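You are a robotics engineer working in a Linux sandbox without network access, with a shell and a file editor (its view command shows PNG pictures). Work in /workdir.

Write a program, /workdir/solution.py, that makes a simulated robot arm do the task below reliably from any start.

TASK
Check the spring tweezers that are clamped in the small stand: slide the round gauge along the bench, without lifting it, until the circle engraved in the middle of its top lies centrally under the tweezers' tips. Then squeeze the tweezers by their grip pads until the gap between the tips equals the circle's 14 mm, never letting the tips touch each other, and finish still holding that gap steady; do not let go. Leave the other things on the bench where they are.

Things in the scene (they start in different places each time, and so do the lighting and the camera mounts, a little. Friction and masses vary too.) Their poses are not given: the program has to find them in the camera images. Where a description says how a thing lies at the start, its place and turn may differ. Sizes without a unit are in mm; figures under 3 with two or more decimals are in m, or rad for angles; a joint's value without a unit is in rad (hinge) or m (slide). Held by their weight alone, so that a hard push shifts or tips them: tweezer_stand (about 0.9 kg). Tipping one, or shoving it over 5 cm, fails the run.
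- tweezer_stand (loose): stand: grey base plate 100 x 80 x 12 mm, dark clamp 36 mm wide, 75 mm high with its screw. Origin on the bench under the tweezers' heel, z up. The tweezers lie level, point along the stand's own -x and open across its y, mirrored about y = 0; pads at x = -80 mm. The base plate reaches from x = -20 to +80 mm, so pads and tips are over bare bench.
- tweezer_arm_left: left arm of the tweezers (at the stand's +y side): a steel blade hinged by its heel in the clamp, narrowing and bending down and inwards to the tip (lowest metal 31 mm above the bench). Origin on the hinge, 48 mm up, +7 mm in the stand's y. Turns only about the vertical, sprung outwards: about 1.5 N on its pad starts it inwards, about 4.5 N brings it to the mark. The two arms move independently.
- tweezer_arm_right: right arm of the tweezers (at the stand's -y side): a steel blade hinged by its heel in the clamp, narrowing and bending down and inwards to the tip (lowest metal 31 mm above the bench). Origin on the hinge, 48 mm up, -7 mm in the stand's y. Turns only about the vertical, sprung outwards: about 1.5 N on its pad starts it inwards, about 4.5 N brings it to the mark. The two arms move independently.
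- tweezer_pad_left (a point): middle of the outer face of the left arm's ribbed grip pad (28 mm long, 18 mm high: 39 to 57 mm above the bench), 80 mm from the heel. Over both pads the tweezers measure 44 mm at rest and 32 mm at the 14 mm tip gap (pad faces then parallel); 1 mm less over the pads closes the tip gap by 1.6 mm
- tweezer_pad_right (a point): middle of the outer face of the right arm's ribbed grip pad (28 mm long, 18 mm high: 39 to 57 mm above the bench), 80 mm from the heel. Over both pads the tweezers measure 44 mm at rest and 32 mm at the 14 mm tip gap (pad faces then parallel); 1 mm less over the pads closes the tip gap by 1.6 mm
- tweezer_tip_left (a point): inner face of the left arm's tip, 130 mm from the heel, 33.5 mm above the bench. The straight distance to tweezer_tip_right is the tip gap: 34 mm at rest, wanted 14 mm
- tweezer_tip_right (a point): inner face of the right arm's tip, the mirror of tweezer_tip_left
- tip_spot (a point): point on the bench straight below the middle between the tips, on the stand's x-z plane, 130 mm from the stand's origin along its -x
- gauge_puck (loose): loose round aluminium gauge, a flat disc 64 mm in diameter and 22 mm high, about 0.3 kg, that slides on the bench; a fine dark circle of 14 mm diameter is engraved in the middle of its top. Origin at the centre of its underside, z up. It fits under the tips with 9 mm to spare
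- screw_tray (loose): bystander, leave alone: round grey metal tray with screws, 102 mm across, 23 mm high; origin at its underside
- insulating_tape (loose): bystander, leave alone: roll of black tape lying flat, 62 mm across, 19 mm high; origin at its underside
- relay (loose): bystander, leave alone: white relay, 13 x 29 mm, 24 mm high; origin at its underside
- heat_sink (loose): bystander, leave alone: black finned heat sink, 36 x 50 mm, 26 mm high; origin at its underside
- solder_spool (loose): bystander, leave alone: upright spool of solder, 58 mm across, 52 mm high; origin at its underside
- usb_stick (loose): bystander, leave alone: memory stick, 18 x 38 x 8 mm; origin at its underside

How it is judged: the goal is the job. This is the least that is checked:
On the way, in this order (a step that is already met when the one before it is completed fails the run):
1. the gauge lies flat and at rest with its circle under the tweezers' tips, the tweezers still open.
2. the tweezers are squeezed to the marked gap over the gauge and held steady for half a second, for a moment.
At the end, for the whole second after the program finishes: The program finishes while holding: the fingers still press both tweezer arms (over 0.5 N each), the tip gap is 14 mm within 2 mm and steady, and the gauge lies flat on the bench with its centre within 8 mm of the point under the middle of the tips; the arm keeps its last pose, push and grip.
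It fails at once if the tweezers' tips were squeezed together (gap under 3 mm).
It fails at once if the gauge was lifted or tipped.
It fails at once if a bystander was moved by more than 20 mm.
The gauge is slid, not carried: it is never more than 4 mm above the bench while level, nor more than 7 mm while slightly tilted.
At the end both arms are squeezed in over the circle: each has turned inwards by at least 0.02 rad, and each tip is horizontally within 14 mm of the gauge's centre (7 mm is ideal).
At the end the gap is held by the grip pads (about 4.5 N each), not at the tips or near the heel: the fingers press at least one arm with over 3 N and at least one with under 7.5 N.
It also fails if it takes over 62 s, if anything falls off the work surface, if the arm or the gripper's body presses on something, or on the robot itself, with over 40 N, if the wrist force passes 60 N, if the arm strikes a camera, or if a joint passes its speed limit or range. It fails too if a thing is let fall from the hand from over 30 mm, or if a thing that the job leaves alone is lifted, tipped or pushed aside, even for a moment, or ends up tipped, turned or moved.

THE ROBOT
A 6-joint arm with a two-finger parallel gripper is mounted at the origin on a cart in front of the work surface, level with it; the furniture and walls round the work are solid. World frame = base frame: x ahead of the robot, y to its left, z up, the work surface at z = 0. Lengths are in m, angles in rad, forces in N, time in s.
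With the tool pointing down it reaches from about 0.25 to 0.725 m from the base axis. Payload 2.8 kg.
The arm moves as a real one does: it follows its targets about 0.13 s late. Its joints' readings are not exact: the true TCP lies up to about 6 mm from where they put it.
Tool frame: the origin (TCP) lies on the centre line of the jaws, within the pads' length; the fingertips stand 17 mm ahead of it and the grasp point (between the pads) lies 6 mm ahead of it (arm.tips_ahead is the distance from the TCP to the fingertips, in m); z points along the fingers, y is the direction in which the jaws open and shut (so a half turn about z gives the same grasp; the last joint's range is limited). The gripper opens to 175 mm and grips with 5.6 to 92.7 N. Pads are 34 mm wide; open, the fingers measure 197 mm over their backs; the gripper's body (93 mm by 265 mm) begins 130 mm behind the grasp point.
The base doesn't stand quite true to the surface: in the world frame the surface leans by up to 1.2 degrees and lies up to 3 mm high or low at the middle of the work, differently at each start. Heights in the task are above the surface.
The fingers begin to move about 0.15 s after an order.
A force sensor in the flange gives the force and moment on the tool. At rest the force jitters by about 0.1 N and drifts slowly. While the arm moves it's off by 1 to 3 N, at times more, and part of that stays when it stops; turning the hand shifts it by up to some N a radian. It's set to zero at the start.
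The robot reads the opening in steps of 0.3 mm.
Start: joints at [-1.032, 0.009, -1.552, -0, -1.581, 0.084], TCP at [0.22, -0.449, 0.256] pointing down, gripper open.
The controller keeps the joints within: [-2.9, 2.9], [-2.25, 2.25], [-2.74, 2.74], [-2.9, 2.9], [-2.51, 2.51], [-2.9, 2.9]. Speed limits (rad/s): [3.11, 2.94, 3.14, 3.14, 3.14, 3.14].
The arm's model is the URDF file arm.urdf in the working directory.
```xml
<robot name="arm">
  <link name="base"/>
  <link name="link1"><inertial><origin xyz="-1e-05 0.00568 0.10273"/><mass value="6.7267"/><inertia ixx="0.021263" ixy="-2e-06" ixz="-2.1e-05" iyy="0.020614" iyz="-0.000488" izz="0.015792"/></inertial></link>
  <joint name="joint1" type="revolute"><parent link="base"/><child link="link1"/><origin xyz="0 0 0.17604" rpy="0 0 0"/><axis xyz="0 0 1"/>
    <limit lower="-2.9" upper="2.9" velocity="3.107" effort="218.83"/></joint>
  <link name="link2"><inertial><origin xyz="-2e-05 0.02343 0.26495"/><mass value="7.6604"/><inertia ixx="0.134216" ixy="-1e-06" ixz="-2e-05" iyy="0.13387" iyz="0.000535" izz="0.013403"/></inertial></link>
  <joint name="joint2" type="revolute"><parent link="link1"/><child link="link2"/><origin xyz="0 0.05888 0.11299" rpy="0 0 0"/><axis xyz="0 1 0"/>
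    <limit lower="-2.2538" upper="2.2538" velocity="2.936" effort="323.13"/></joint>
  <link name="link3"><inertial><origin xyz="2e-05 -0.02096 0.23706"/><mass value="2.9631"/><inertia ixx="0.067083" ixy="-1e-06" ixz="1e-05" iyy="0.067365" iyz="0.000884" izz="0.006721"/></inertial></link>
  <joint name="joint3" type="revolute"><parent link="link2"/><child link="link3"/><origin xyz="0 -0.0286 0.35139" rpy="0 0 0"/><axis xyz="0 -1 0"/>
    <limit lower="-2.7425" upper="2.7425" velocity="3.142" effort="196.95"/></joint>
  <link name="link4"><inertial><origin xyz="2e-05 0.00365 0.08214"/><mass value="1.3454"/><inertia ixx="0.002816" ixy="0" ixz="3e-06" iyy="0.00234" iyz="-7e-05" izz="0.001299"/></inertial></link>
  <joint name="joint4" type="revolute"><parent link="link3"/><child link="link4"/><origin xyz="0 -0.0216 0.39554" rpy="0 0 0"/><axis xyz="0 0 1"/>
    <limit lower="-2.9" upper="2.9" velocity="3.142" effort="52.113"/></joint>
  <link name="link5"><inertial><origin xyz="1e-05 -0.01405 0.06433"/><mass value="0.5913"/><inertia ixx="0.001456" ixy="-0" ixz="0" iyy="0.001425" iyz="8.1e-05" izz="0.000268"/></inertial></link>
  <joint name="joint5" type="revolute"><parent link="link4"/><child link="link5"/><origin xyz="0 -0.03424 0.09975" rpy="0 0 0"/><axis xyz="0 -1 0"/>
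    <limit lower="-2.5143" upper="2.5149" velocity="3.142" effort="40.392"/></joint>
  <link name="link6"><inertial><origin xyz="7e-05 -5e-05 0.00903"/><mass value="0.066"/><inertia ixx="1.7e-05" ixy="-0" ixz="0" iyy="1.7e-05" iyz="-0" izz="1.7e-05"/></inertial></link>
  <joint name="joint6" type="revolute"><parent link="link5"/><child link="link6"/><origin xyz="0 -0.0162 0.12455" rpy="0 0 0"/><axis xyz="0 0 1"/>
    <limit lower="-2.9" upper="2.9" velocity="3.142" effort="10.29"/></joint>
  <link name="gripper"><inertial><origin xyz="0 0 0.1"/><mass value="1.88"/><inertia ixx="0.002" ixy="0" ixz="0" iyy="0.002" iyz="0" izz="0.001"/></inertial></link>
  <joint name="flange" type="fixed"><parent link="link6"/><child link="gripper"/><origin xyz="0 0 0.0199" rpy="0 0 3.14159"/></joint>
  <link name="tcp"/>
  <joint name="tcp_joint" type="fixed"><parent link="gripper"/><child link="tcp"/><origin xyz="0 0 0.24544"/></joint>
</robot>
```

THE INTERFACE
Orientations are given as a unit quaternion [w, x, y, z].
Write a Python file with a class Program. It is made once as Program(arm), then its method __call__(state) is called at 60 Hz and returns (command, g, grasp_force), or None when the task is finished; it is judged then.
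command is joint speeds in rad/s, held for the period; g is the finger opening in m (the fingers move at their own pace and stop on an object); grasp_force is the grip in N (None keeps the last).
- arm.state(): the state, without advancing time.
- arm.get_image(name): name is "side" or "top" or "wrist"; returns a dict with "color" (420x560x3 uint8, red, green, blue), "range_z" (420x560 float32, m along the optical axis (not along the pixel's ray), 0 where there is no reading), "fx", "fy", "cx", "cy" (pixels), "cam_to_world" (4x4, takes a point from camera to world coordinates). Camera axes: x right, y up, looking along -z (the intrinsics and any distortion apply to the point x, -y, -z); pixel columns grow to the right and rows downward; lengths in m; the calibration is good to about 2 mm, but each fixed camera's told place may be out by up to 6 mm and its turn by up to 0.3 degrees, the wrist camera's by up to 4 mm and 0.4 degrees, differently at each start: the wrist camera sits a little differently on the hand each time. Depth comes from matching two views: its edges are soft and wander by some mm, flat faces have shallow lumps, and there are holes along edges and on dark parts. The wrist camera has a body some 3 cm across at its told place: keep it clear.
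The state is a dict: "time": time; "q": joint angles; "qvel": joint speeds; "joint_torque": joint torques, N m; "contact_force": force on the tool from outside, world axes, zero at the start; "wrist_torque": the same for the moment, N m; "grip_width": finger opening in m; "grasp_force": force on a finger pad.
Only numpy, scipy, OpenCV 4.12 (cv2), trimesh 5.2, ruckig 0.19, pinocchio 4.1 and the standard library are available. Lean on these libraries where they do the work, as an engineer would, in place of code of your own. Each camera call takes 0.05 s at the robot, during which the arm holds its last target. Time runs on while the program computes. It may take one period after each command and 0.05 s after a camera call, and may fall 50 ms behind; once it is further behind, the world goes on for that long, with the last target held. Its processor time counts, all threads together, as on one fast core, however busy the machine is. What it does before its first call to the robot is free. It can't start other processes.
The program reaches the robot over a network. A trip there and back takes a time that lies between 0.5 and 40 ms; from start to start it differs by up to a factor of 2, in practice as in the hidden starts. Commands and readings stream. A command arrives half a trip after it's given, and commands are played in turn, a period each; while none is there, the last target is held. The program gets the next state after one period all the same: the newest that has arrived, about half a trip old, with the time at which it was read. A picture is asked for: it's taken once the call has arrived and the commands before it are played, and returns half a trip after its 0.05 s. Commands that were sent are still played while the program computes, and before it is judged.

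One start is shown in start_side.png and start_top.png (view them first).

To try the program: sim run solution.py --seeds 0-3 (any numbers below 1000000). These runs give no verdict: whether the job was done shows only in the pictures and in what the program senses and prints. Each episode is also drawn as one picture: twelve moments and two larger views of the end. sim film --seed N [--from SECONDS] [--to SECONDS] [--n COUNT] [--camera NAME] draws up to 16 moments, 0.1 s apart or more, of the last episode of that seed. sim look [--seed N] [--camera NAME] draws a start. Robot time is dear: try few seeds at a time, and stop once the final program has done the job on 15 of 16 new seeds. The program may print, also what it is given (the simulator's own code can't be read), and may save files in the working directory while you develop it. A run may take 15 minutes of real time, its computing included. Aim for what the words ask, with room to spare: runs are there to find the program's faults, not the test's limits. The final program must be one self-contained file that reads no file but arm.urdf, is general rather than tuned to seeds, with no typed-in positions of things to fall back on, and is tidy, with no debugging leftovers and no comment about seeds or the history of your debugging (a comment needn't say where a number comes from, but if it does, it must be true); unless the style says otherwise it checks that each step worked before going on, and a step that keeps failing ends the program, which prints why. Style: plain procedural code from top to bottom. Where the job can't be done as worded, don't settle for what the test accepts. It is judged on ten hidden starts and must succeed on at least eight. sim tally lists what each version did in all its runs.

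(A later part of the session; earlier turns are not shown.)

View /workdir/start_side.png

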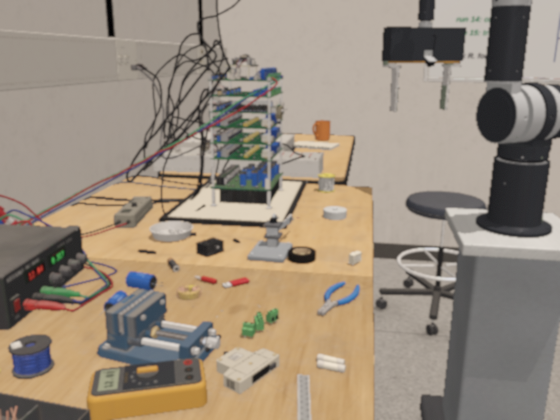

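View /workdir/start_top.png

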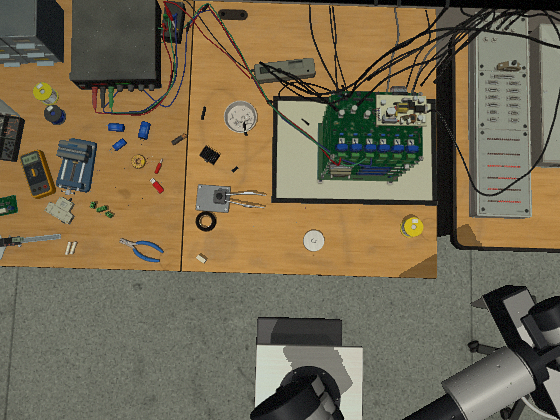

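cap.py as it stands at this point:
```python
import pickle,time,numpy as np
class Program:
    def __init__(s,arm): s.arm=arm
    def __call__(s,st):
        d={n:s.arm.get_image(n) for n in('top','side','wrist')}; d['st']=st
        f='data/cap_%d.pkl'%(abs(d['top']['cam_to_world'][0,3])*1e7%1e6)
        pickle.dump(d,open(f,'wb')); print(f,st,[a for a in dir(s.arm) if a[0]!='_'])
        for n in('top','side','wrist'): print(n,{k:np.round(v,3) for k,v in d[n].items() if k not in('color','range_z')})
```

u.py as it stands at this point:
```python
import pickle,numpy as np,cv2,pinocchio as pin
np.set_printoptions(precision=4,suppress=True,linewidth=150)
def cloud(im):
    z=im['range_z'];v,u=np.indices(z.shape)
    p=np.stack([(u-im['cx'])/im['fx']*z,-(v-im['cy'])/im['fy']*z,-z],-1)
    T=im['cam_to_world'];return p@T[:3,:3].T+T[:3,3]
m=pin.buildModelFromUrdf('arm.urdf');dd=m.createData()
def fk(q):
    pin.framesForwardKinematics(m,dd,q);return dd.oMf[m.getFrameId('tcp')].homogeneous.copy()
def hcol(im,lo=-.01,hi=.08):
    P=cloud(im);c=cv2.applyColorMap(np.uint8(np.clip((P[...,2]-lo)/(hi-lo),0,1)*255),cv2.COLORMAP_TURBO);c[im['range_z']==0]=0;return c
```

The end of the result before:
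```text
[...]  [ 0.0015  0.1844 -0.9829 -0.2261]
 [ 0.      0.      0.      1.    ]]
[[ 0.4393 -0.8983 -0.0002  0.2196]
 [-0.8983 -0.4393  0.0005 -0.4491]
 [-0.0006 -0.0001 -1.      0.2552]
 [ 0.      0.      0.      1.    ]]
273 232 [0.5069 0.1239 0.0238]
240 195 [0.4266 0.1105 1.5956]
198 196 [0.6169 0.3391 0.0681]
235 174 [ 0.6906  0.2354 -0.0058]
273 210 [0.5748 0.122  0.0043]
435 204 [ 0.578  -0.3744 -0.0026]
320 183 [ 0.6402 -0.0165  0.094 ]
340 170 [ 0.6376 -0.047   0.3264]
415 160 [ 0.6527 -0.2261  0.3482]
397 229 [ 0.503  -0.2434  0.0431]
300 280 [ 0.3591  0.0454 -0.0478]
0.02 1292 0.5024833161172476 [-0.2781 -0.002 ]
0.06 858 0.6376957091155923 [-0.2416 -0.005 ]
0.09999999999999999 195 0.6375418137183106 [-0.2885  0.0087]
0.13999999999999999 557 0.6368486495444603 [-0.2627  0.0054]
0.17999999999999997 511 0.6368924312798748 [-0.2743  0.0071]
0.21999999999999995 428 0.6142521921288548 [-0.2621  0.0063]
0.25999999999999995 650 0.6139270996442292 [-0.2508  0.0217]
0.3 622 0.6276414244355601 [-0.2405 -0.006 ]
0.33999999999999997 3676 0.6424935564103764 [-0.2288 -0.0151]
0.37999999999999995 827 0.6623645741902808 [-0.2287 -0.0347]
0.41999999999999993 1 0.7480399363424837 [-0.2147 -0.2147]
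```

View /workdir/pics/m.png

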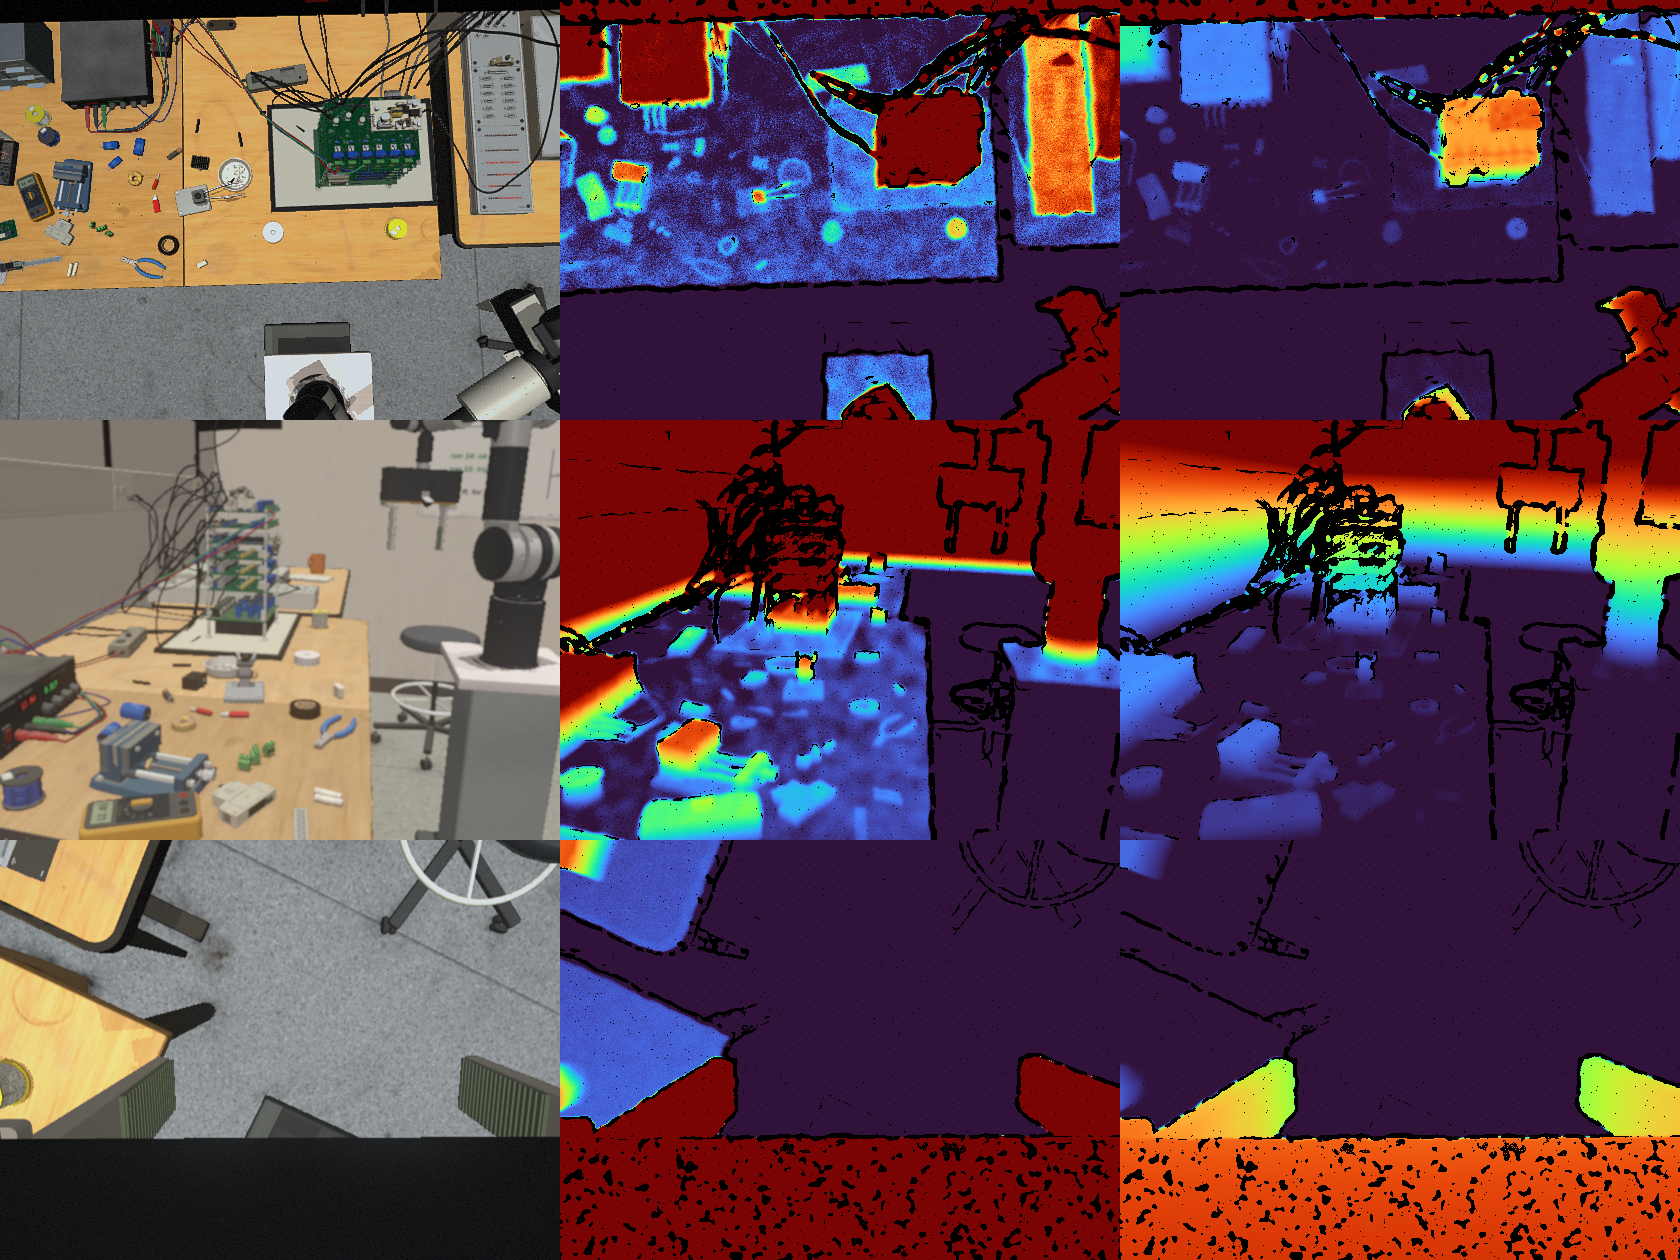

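```bash
cd /workdir; for s in $(seq 9 38); do sim look --seed $s --camera top >/dev/null; done; python -c "
import cv2,numpy as np
ims=[]
for i in range(9,39):
  a=cv2.resize(cv2.imread(f'pics/look_{i}.png')[130:280,150:380],None,fx=1.7,fy=1.7,interpolation=cv2.INTER_CUBIC);cv2.putText(a,str(i),(5,20),0,.7,(255,0,0),2);ims.append(a)
cv2.imwrite('pics/m.png',np.vstack([np.hstack(ims[i:i+5]) for i in range(0,30,5)]))"
```

View /workdir/pics/m.png

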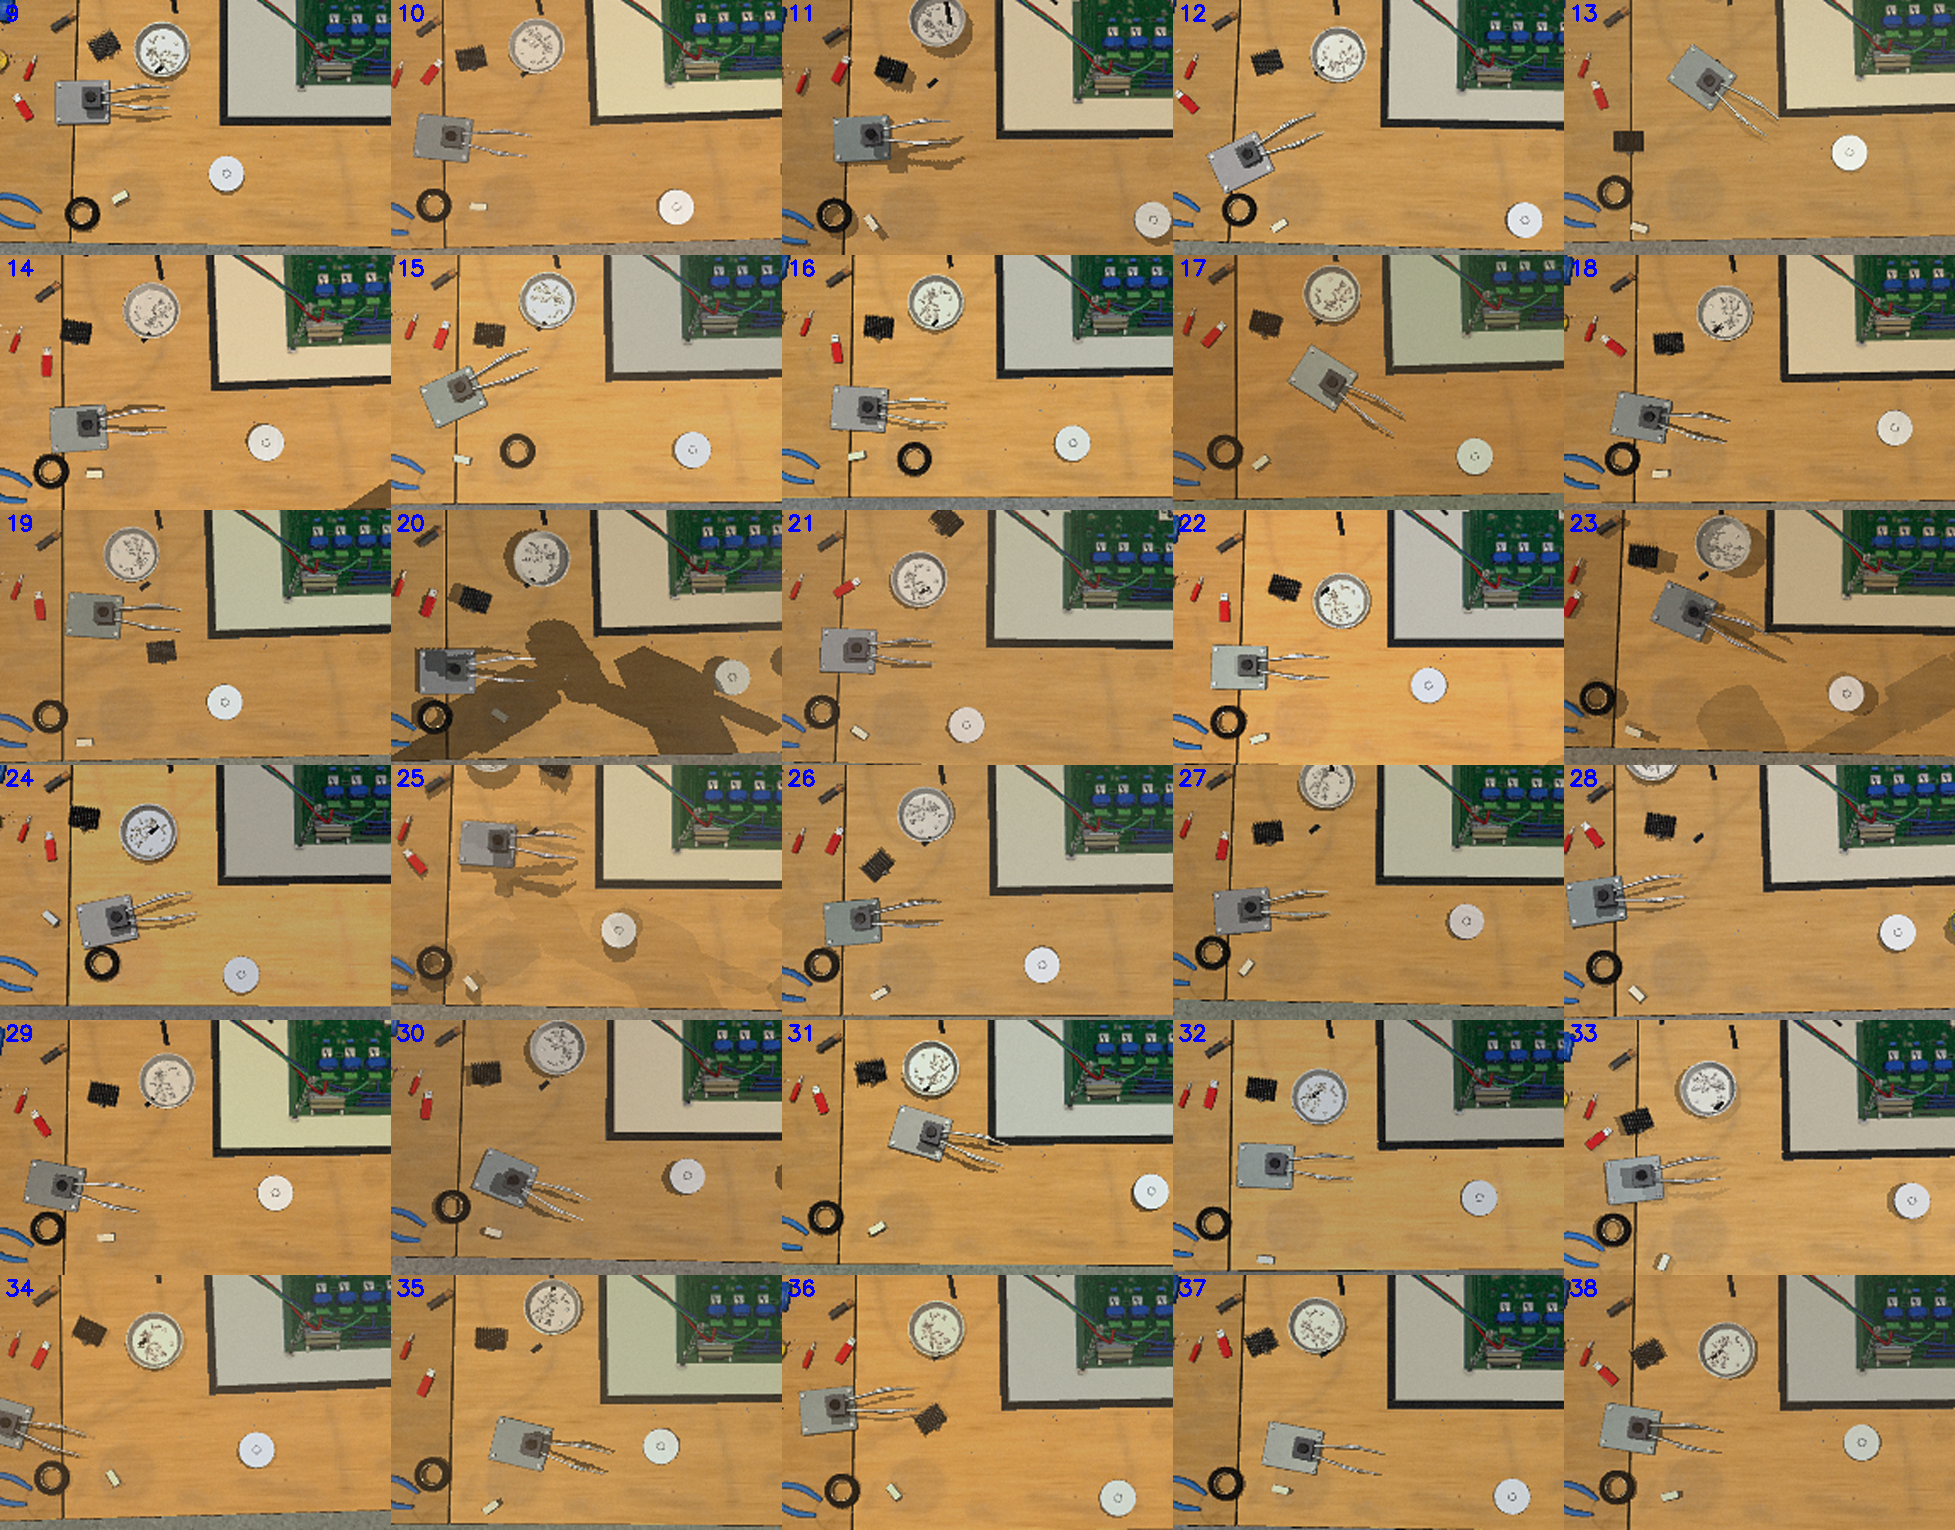

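```bash
cd /workdir; cat > base.py <<'E'
import cv2
import numpy as np
import pinocchio as pin
from ruckig import InputParameter, Ruckig, Trajectory
from scipy import ndimage
cv2.setNumThreads(1)
DT=1/60
MODEL = pin.buildModelFromUrdf("arm.urdf"); DATA=MODEL.createData(); TCP=MODEL.getFrameId("tcp")
def fk(q):
    pin.framesForwardKinematics(MODEL, DATA, q); return DATA.oMf[TCP].copy()
def rot(a): return np.array([[np.cos(a),-np.sin(a)],[np.sin(a),np.cos(a)]])
def unit(a): return np.array([np.cos(a),np.sin(a)])
def ik(pose,q):
    goal=pin.SE3(pin.rpy.rpyToMatrix(np.pi,0,pose[3]),np.array(pose[:3]))
    for _ in range(40):
        e=pin.log6(fk(q).actInv(goal)).vector
        if np.abs(e).max()<1e-6: return q
        J=pin.computeFrameJacobian(MODEL,DATA,q,TCP)
        s=np.linalg.solve(J.T@J+1e-6*np.eye(6),J.T@e); q=q+s*min(1,.4/np.abs(s).max())
    raise RuntimeError('ik %s'%pose)
def cloud(im):
    z=im['range_z'];v,u=np.indices(z.shape)
    p=np.stack([(u-im['cx'])/im['fx']*z,-(v-im['cy'])/im['fy']*z,-z],-1)
    T=im['cam_to_world'];return (p@T[:3,:3].T+T[:3,3])[z>0]
def fit_bench(P):
    P=P[(np.abs(P[:,2])<.03)][::5]
    A=np.c_[P[:,:2],np.ones(len(P))];c=np.array([0,0,np.median(P[:,2])])
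    for tol in(.015,.008,.005,.003,.003):
        k=np.abs(A@c-P[:,2])<tol;c=np.linalg.lstsq(A[k],P[k,2],rcond=None)[0]
    return c
CELL=.004;ORG=np.array([0.1,-.8]);SH=(200,400)
def coarse(im):
    P=cloud(im);r=np.hypot(P[:,0],P[:,1])
    c=fit_bench(P[(r>.35)&(r<.8)]);h=P[:,2]-P[:,:2]@c[:2]-c[2]
    ij=np.round((P[:,:2]-ORG)/CELL).astype(int);k=((ij>=0)&(ij<SH)).all(1)
    H=np.full(SH,-9,np.float32);np.maximum.at(H,tuple(ij[k].T),h[k].astype(np.float32))
    H=H[tuple(ndimage.distance_transform_edt(H==-9,return_distances=False,return_indices=True))]
    H=np.clip(H,-.01,.1)
    G=np.moveaxis(np.indices(SH),0,-1)*CELL+ORG;R=np.hypot(G[...,0],G[...,1])
    def match(T,W):
        f=lambda a,k:cv2.filter2D(a,-1,np.float32(k))
        e=(f(H*H,W)-2*f(H,W*T)+(W*T*T).sum())/W.sum();e[(R<.25)|(R>.82)]=1
        i=np.unravel_index(e.argmin(),SH);return np.sqrt(abs(e[i])),G[i]
    g=(np.moveaxis(np.indices((71,71)),0,-1)-35)*CELL;r=np.hypot(g[...,0],g[...,1])
    ga=match(.022*(r<.032),1.*(r<.046))
    best=[]
    for a in np.arange(0,360,6)*np.pi/180:
        x,y=np.moveaxis(g@rot(a),-1,0);y=abs(y)
        T=.012*((abs(x-.03)<.05)&(y<.04));T[(abs(x-.015)<.018)&(y<.018)]=.065
        T[(x<0)&(x>-.11)&(abs(y-.007+x*.16)<.005)]=.03
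        best.append((*match(ndimage.gaussian_filter(T,1),1.*((x>-.12)&(x<.09)&(y<.048))),a))
    return c,ga,min(best,key=lambda b:b[0])
class R: pass
def tick(r,q=None):
    q=r.q if q is None else q
    v=(q-r.q)/DT;r.q=q
    r.state=yield v,r.g,r.f
def wait(r,t):
    for _ in range(int(t/DT)): yield from tick(r)
def move(r,pose,v=.35,log=None):
    i=InputParameter(4);i.current_position=list(r.pose);i.target_position=list(pose)
    i.max_velocity=[v,v,v,1.6];i.max_acceleration=[1,1,1,4];i.max_jerk=[6,6,6,25]
    import ruckig;i.synchronization=ruckig.Synchronization.Phase
    T=Trajectory(4);Ruckig(4).calculate(i,T)
    for t in np.arange(DT,T.duration+DT,DT):
        r.pose=np.array(T.at_time(min(t,T.duration))[0]);yield from tick(r,ik(r.pose,r.q))
        if log and log(r): return
class Program:
    def __init__(s,arm):
        r=s.r=R();r.arm=arm;s.gen=None
    def __call__(s,st):
        r=s.r
        try:
            if s.gen is None:
                r.state=st;r.q=st['q'].copy();T=fk(r.q);r.pose=np.r_[T.translation,np.arctan2(T.rotation[1,0],T.rotation[0,0])];r.g=.175;r.f=20
                s.gen=job(r);return next(s.gen)
            return s.gen.send(st)
        except StopIteration: return None
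E
cat base.py > cap.py; cat >> cap.py <<'E'
import pickle
def job(r):
    D={}
    def snap(k,n='wrist'):
        D[k]=r.arm.get_image(n);D[k]['st']=r.arm.state();D[k]['pose']=r.pose.copy();print(k,D[k]['st']['time'],np.round(D[k]['st']['q']-r.q,4),D[k]['st']['contact_force'].round(2),D[k]['st']['grip_width']);return D[k]
    c,ga,st=coarse(snap('top','top'));print(c,ga,st)
    a=st[2];tip=st[1]-.13*unit(a)
    yield from move(r,[.40,-.2,.25,0])
    yield from move(r,[.43,ga[1][1]-.04,.15,np.pi/2]);yield from wait(r,.4);snap('g')
    yield from move(r,[.43,tip[1],.15,a])
    yield from move(r,[*tip,.15,a]);yield from wait(r,.4);snap('hi')
    yield from move(r,[*tip,.09,a]);yield from wait(r,.4);snap('lo')
    r.g=.045;yield from wait(r,2);snap('lo45')
    yield from move(r,[*(tip+.05*unit(a)),.11,a])
    r.g=.07
    yield from move(r,[*(tip+.05*unit(a)),.11,a-np.pi]);yield from wait(r,.4);snap('rev')
    pickle.dump(D,open('data/w_%d.pkl'%(abs(D['top']['cam_to_world'][0,3])*1e7%1e6),'wb'))
E
python -c "
from base import *;import pickle,time
t=time.time();print(coarse(pickle.load(open('data/cap_266099.pkl','rb'))['top']),time.time()-t)"; sim run cap.py --seeds 31; ls data
```

```text
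(array([ 0.0075048 , -0.00178204, -0.00592496]), (np.float64(0.006464848048839996), array([0.508, 0.128])), (np.float64(0.006441783854671273), array([0.624, 0.328]), np.float64(1.780235837034216))) 1.1427490711212158
seed 31: ran (14.47 s, 0.3 s of it while the program computed)
  peaks (forces smoothed over 0.04 s; joint_speed as a share of its limit): {'wrist_N': 4.21, 'joint_speed': 0.51}
  printed:
    top 0.05 [ 0.      0.      0.0001 -0.0001 -0.     -0.    ] [ 0.11  0.09 -0.04] 0.174895
    [ 0.04389045  0.00640486 -0.01948091] (np.float64(0.0060565077467915045), array([ 0.496, -0.16 ])) (np.float64(0.007217063047606087), array([0.592, 0.212]), np.float64(1.361356816555577))
    g 3.6167 [-0.0002 -0.0007  0.0012  0.0001 -0.0001  0.    ] [-4.64 -4.05  0.37] 0.174895
    hi 6.3333 [ 0.0004 -0.001   0.0002 -0.0002  0.0001  0.0001] [-5.46 -2.96 -0.5 ] 0.174895
    lo 7.4917 [ 0.0001 -0.0003  0.0011 -0.0002 -0.0001 -0.0002] [-5.38 -2.67  0.38] 0.174895
    lo45 9.5417 [-0.0002 -0.0003  0.0009 -0.0003 -0.     -0.    ] [-5.2  -2.43  0.31] 0.044973
    rev 13.175 [ 0.0002 -0.0005  0.0008 -0.0002  0.0001  0.    ] [ 0.63 -2.11 -0.06] 0.06995799999999999
seed 31 drawn, picture: /workdir/pics/film_2_31.png
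1 run
cap_266099.pkl
w_447029.pkl
```

```bash
cd /workdir; python -c "
from u import *
d=pickle.load(open('data/w_447029.pkl','rb'))
cv2.imwrite('pics/m.png',np.vstack([np.hstack([f(d[n]) for n in ns]) for ns in(('top','g','hi'),('lo','lo45','rev')) for f in (lambda i:i['color'][...,::-1],lambda i:hcol(i,-.015,.06))]))
cv2.imwrite('pics/m2.png',np.vstack([cv2.resize(d[n]['color'][40:310,100:520,::-1],None,fx=3,fy=3,interpolation=cv2.INTER_CUBIC) for n in('lo45','rev')]))
"
```

View /workdir/pics/m.png

View /workdir/pics/m2.png

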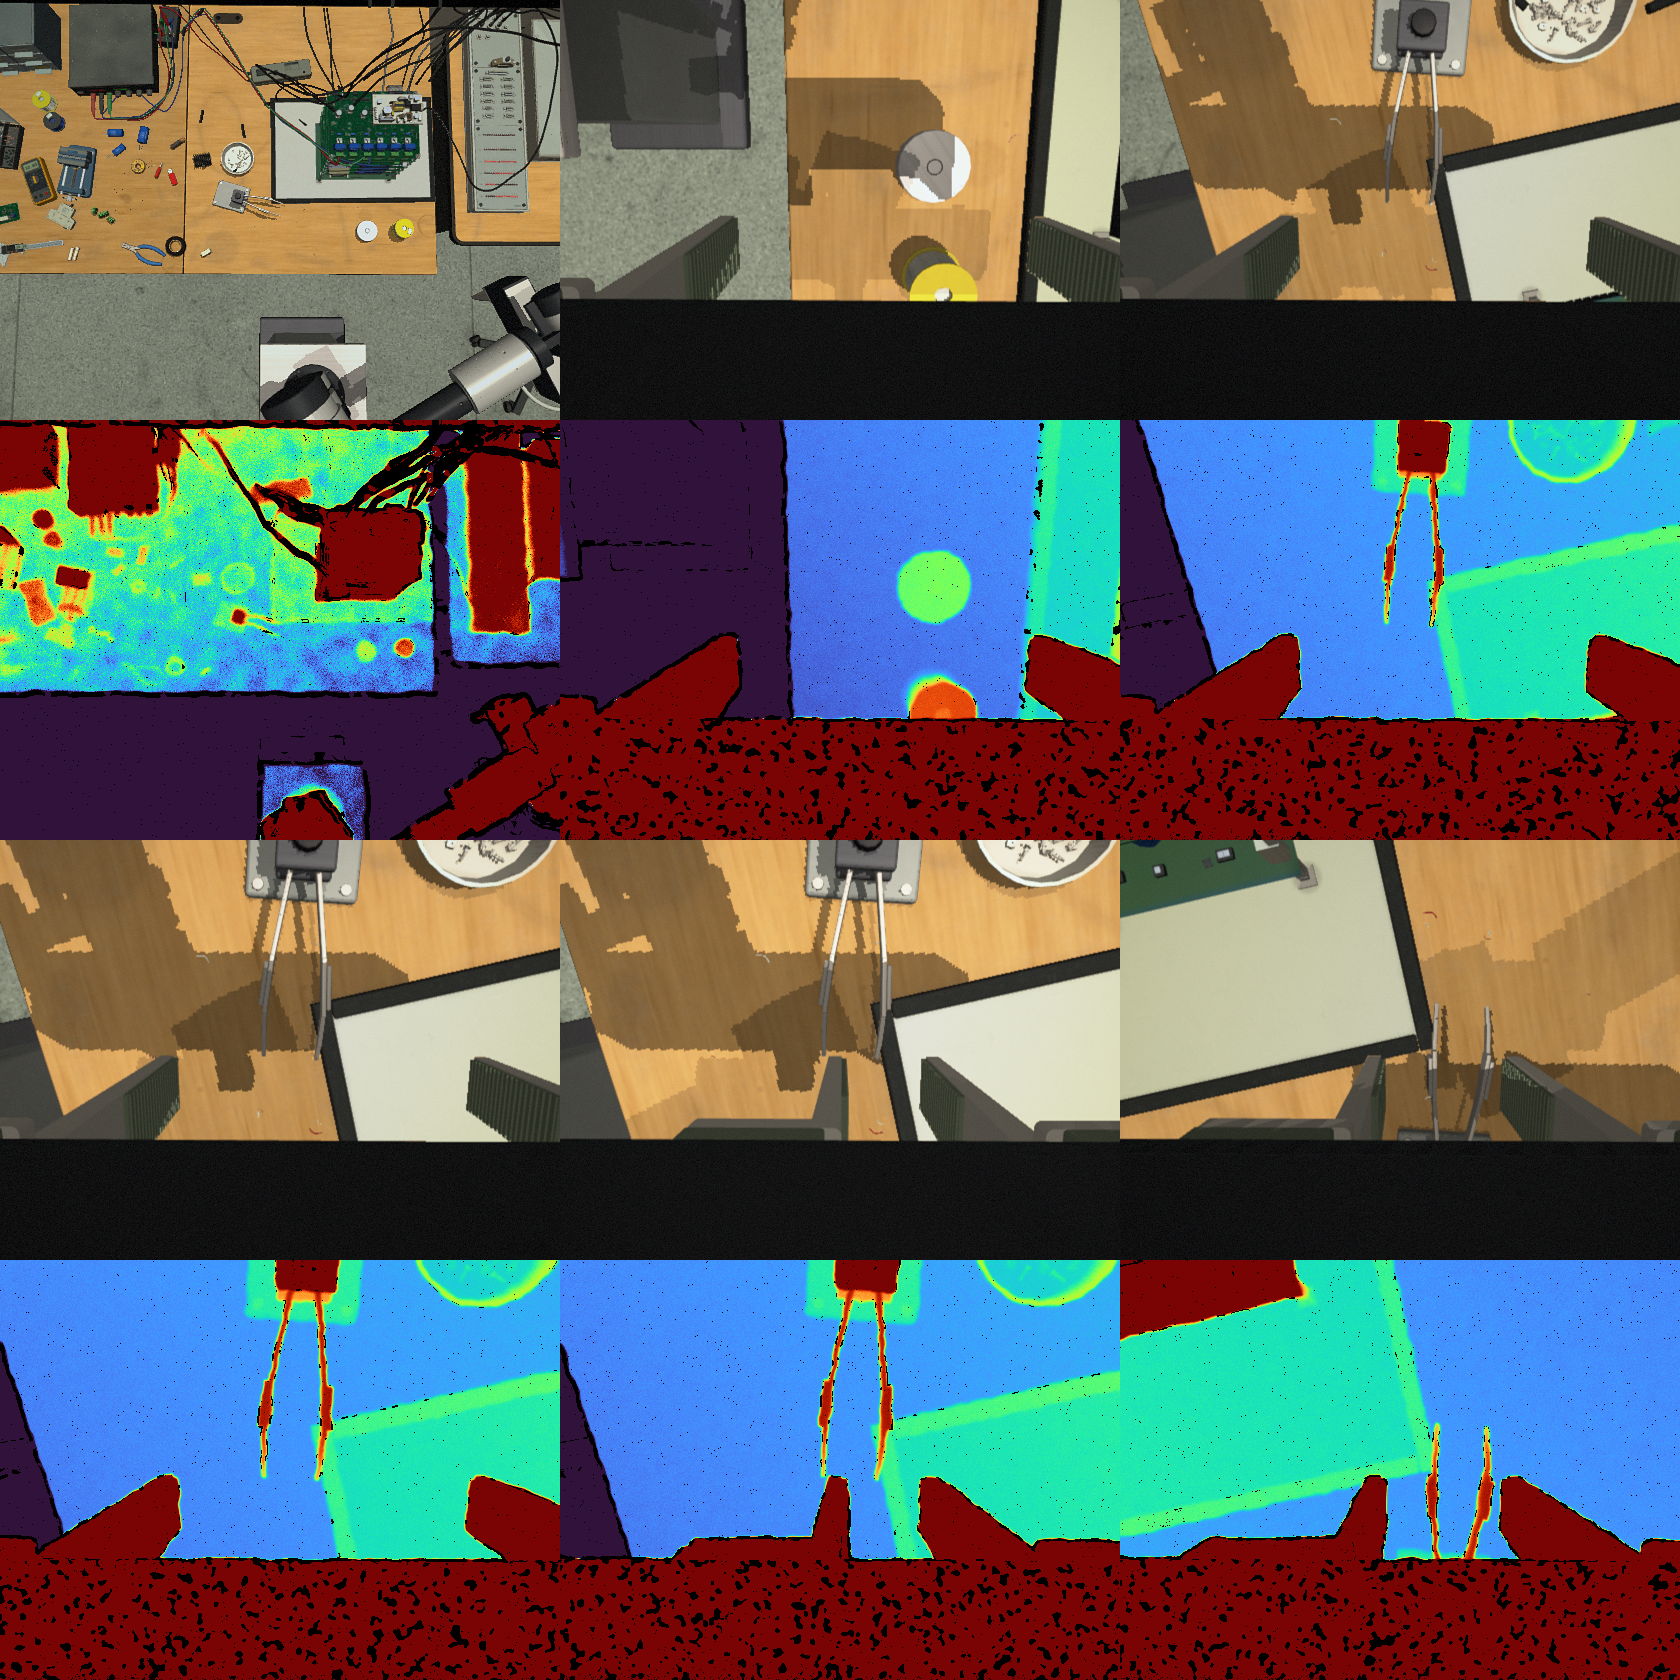

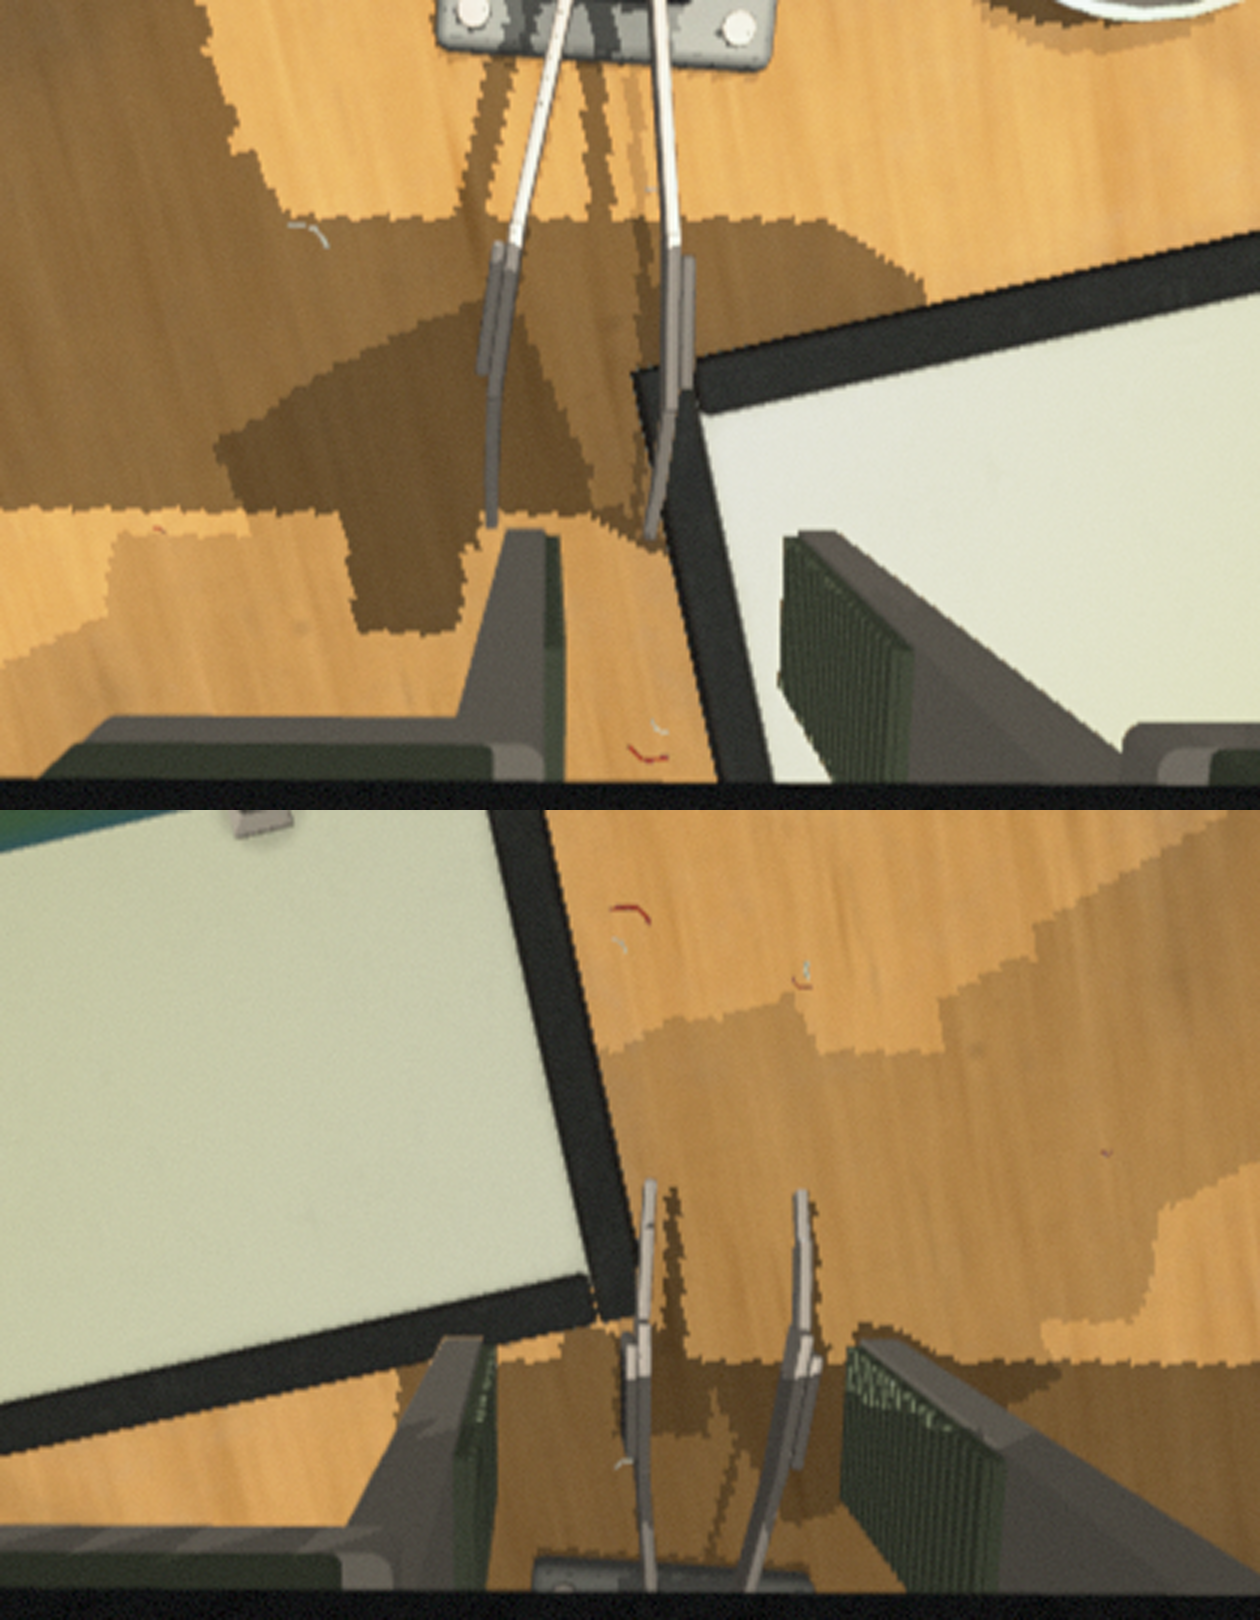

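```bash
cd /workdir; cat base.py > cap.py; cat >> cap.py <<'E'
import pickle
def job(r):
    D={}
    def snap(k,n='wrist'):
        D[k]=r.arm.get_image(n);D[k]['st']=r.arm.state();D[k]['pose']=r.pose.copy();return D[k]
    yield from move(r,[.38,-.13,.30,0]);yield from wait(r,.4);snap('rack')
    r.g=0
    yield from move(r,[.43,.11,.15,np.pi/2]);yield from wait(r,.4);snap('closed')
    for x in(.53,.59):
        yield from move(r,[x,.10,.06,np.pi/2]);yield from wait(r,.4);f=r.state['contact_force'][2]
        yield from move(r,[x,.10,.016,np.pi/2],v=.01,log=lambda r:r.state['contact_force'][2]-f>4)
        print(x,fk(r.state['q']).translation[2]-.017,r.state['contact_force'][2]-f)
        yield from move(r,[x,.10,.06,np.pi/2])
    pickle.dump(D,open('data/rack.pkl','wb'))
E
sim run cap.py --seeds 31
cat > a.py <<'E'
from u import *;import base
d=pickle.load(open('data/w_447029.pkl','rb'))
out=[]
for k in('hi','lo','rev'):
    P=base.cloud(d[k]);c=base.fit_bench(P[(P[:,0]<.56)|(P[:,1]>.14)]);print(c,c@[.53,.1,1],c@[.59,.1,1])
    P[:,2]-=P[:,:2]@c[:2]+c[2]
    L=(P[:,:2]-[.592,.212])@base.rot(1.30);s=(abs(L[:,1])<.05)&(L[:,0]>-.15)&(L[:,0]<.05)&(P[:,2]>.005)&(P[:,2]<.08)
    im=np.zeros((600,1800,3),np.uint8)
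    for (x,y),z in sorted(zip(L[s].tolist(),P[s,2]),key=lambda t:t[1]):
        col=cv2.applyColorMap(np.uint8([[z/.08*255]]),cv2.COLORMAP_TURBO)[0,0].tolist()
        cv2.circle(im,(int((x+.15)*4500),int(300-y*4500)),1,col,-1);cv2.circle(im,(int(900+(x+.15)*4500),int(500-z*4500)),1,col,-1)
    out.append(im[80:520])
cv2.imwrite('pics/m.png',np.vstack(out))
for k in('lo','lo45','rev'):
    T=np.linalg.inv(fk(d[k]['st']['q']));P=base.cloud(d[k])@T[:3,:3].T+T[:3,3];print(k,d[k]['st']['grip_width'],(T@d[k]['cam_to_world'])[:3,3])
    for z in np.arange(-.13,.02,.015):
        s=P[(P[:,2]>z)&(P[:,2]<z+.015)&(abs(P[:,0])<.03)]
        print(round(z,3),*[(np.percentile(t[:,1],[2,50,98])*1e3).round(1).tolist()+[round(np.percentile(t[:,0],98)*1e3,1)] for t in (s[s[:,1]<0],s[s[:,1]>0]) if len(t)])
P=base.cloud(pickle.load(open('data/rack.pkl','rb'))['rack'])
for z in np.arange(.03,.4,.03):
    s=P[(P[:,2]>z)&(P[:,2]<z+.03)&(P[:,0]>.56)]
    if len(s):i=s[:,0].argsort()[min(5,len(s)-1)];print(z,s[i],np.percentile(s[:,0],20))
E
python a.py
```

View /workdir/pics/m.png

```text
seed 31: ran (12.15 s)
  peaks (forces smoothed over 0.04 s; joint_speed as a share of its limit): {'wrist_N': 12.52, 'joint_speed': 0.33}
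  printed:
    0.53 0.04248453875587656 4.201365177902361
    0.59 0.012726138358891317 7.199477089069588
seed 31 drawn, picture: /workdir/pics/film_3_31.png
1 run
[ 0.0135  0.0052 -0.0088] -0.00110106643180816 -0.0002908488421178683
[ 0.0135  0.0054 -0.0088] -0.0011335136411342777 -0.0003237541355571097
[ 0.0066  0.0044 -0.0045] -0.0005864203425711267 -0.00019122879946578512
lo 0.174895 [ 0.0663 -0.0223 -0.2261]
-0.13 [-95.1, -87.5, -11.5, np.float64(29.9)] [0.1, 27.2, 46.1, np.float64(25.5)]
-0.115 [-97.2, -89.2, -27.2, np.float64(20.4)] [1.3, 54.3, 65.2, np.float64(18.6)]
-0.1 [-100.8, -87.3, -83.9, np.float64(19.6)] [3.9, 47.1, 75.3, np.float64(13.1)]
-0.085 [-101.0, -87.0, -77.0, np.float64(19.4)] [4.4, 81.2, 86.3, np.float64(6.5)]
-0.07 [-97.3, -85.8, -83.3, np.float64(19.7)] [88.7, 90.9, 94.1, np.float64(18.0)]
-0.055 [-98.0, -84.1, -83.2, np.float64(19.2)] [89.5, 90.7, 98.4, np.float64(18.3)]
-0.04 [-95.3, -83.8, -83.0, np.float64(19.2)] [89.7, 90.8, 101.7, np.float64(18.6)]
-0.025 [-97.0, -83.9, -83.2, np.float64(19.5)] [90.0, 91.0, 101.9, np.float64(18.5)]
-0.01 [-102.9, -83.9, -82.9, np.float64(19.1)] [89.7, 91.2, 101.3, np.float64(18.1)]
0.005 [-103.3, -84.5, -83.1, np.float64(19.1)] [89.9, 91.5, 109.6, np.float64(17.9)]
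lo45 0.044973 [ 0.0662 -0.0223 -0.2261]
-0.13 [-70.2, -40.3, -21.3, np.float64(29.8)] [15.5, 33.7, 48.7, np.float64(29.4)]
-0.115 [-100.6, -37.2, -7.2, np.float64(25.5)] [21.2, 31.4, 48.3, np.float64(24.0)]
-0.1 [-74.6, -26.6, -22.0, np.float64(20.2)] [22.0, 29.1, 41.2, np.float64(18.8)]
-0.085 [-64.1, -26.2, -21.6, np.float64(19.0)] [26.1, 28.9, 43.1, np.float64(18.9)]
-0.07 [-32.9, -22.0, -19.7, np.float64(18.9)] [25.0, 27.6, 38.0, np.float64(18.7)]
-0.055 [-82.7, -24.6, -19.2, np.float64(18.8)] [25.0, 25.8, 43.9, np.float64(18.6)]
-0.04 [-31.6, -23.9, -18.9, np.float64(19.0)] [25.1, 25.6, 38.2, np.float64(18.9)]
-0.025 [-31.6, -24.4, -18.9, np.float64(18.7)] [24.9, 25.8, 38.5, np.float64(18.8)]
-0.01 [-33.3, -24.6, -18.6, np.float64(18.3)] [25.0, 25.7, 39.4, np.float64(18.2)]
0.005 [-93.0, -24.8, -17.8, np.float64(18.3)] [25.3, 26.6, 39.9, np.float64(18.0)]
rev 0.06995799999999999 [ 0.0663 -0.0224 -0.2261]
-0.13 [-82.4, -50.9, -21.7, np.float64(29.9)] [24.8, 41.8, 51.3, np.float64(29.2)]
-0.115 [-86.8, -36.1, -12.3, np.float64(25.7)] [31.1, 43.3, 53.7, np.float64(19.9)]
-0.1 [-83.0, -36.9, -34.0, np.float64(19.9)] [38.3, 41.7, 61.8, np.float64(18.7)]
-0.085 [-59.0, -36.8, -34.0, np.float64(19.1)] [36.0, 41.1, 55.6, np.float64(18.6)]
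-0.07 [-44.1, -33.9, -31.7, np.float64(19.3)] [37.1, 39.8, 52.8, np.float64(18.6)]
-0.055 [-47.9, -34.7, -31.5, np.float64(19.4)] [37.5, 38.4, 56.4, np.float64(19.0)]
-0.04 [-44.8, -33.7, -31.3, np.float64(18.8)] [37.5, 38.3, 52.1, np.float64(18.6)]
-0.025 [-43.3, -34.2, -31.1, np.float64(18.4)] [37.4, 38.5, 55.3, np.float64(18.4)]
-0.01 [-53.7, -35.4, -31.1, np.float64(18.5)] [37.7, 38.5, 52.9, np.float64(18.3)]
0.005 [-95.3, -34.6, -31.2, np.float64(18.6)] [38.1, 39.4, 58.0, np.float64(18.1)]
0.03 [0.5609 0.1805 0.0418] 0.5734535965711167
```

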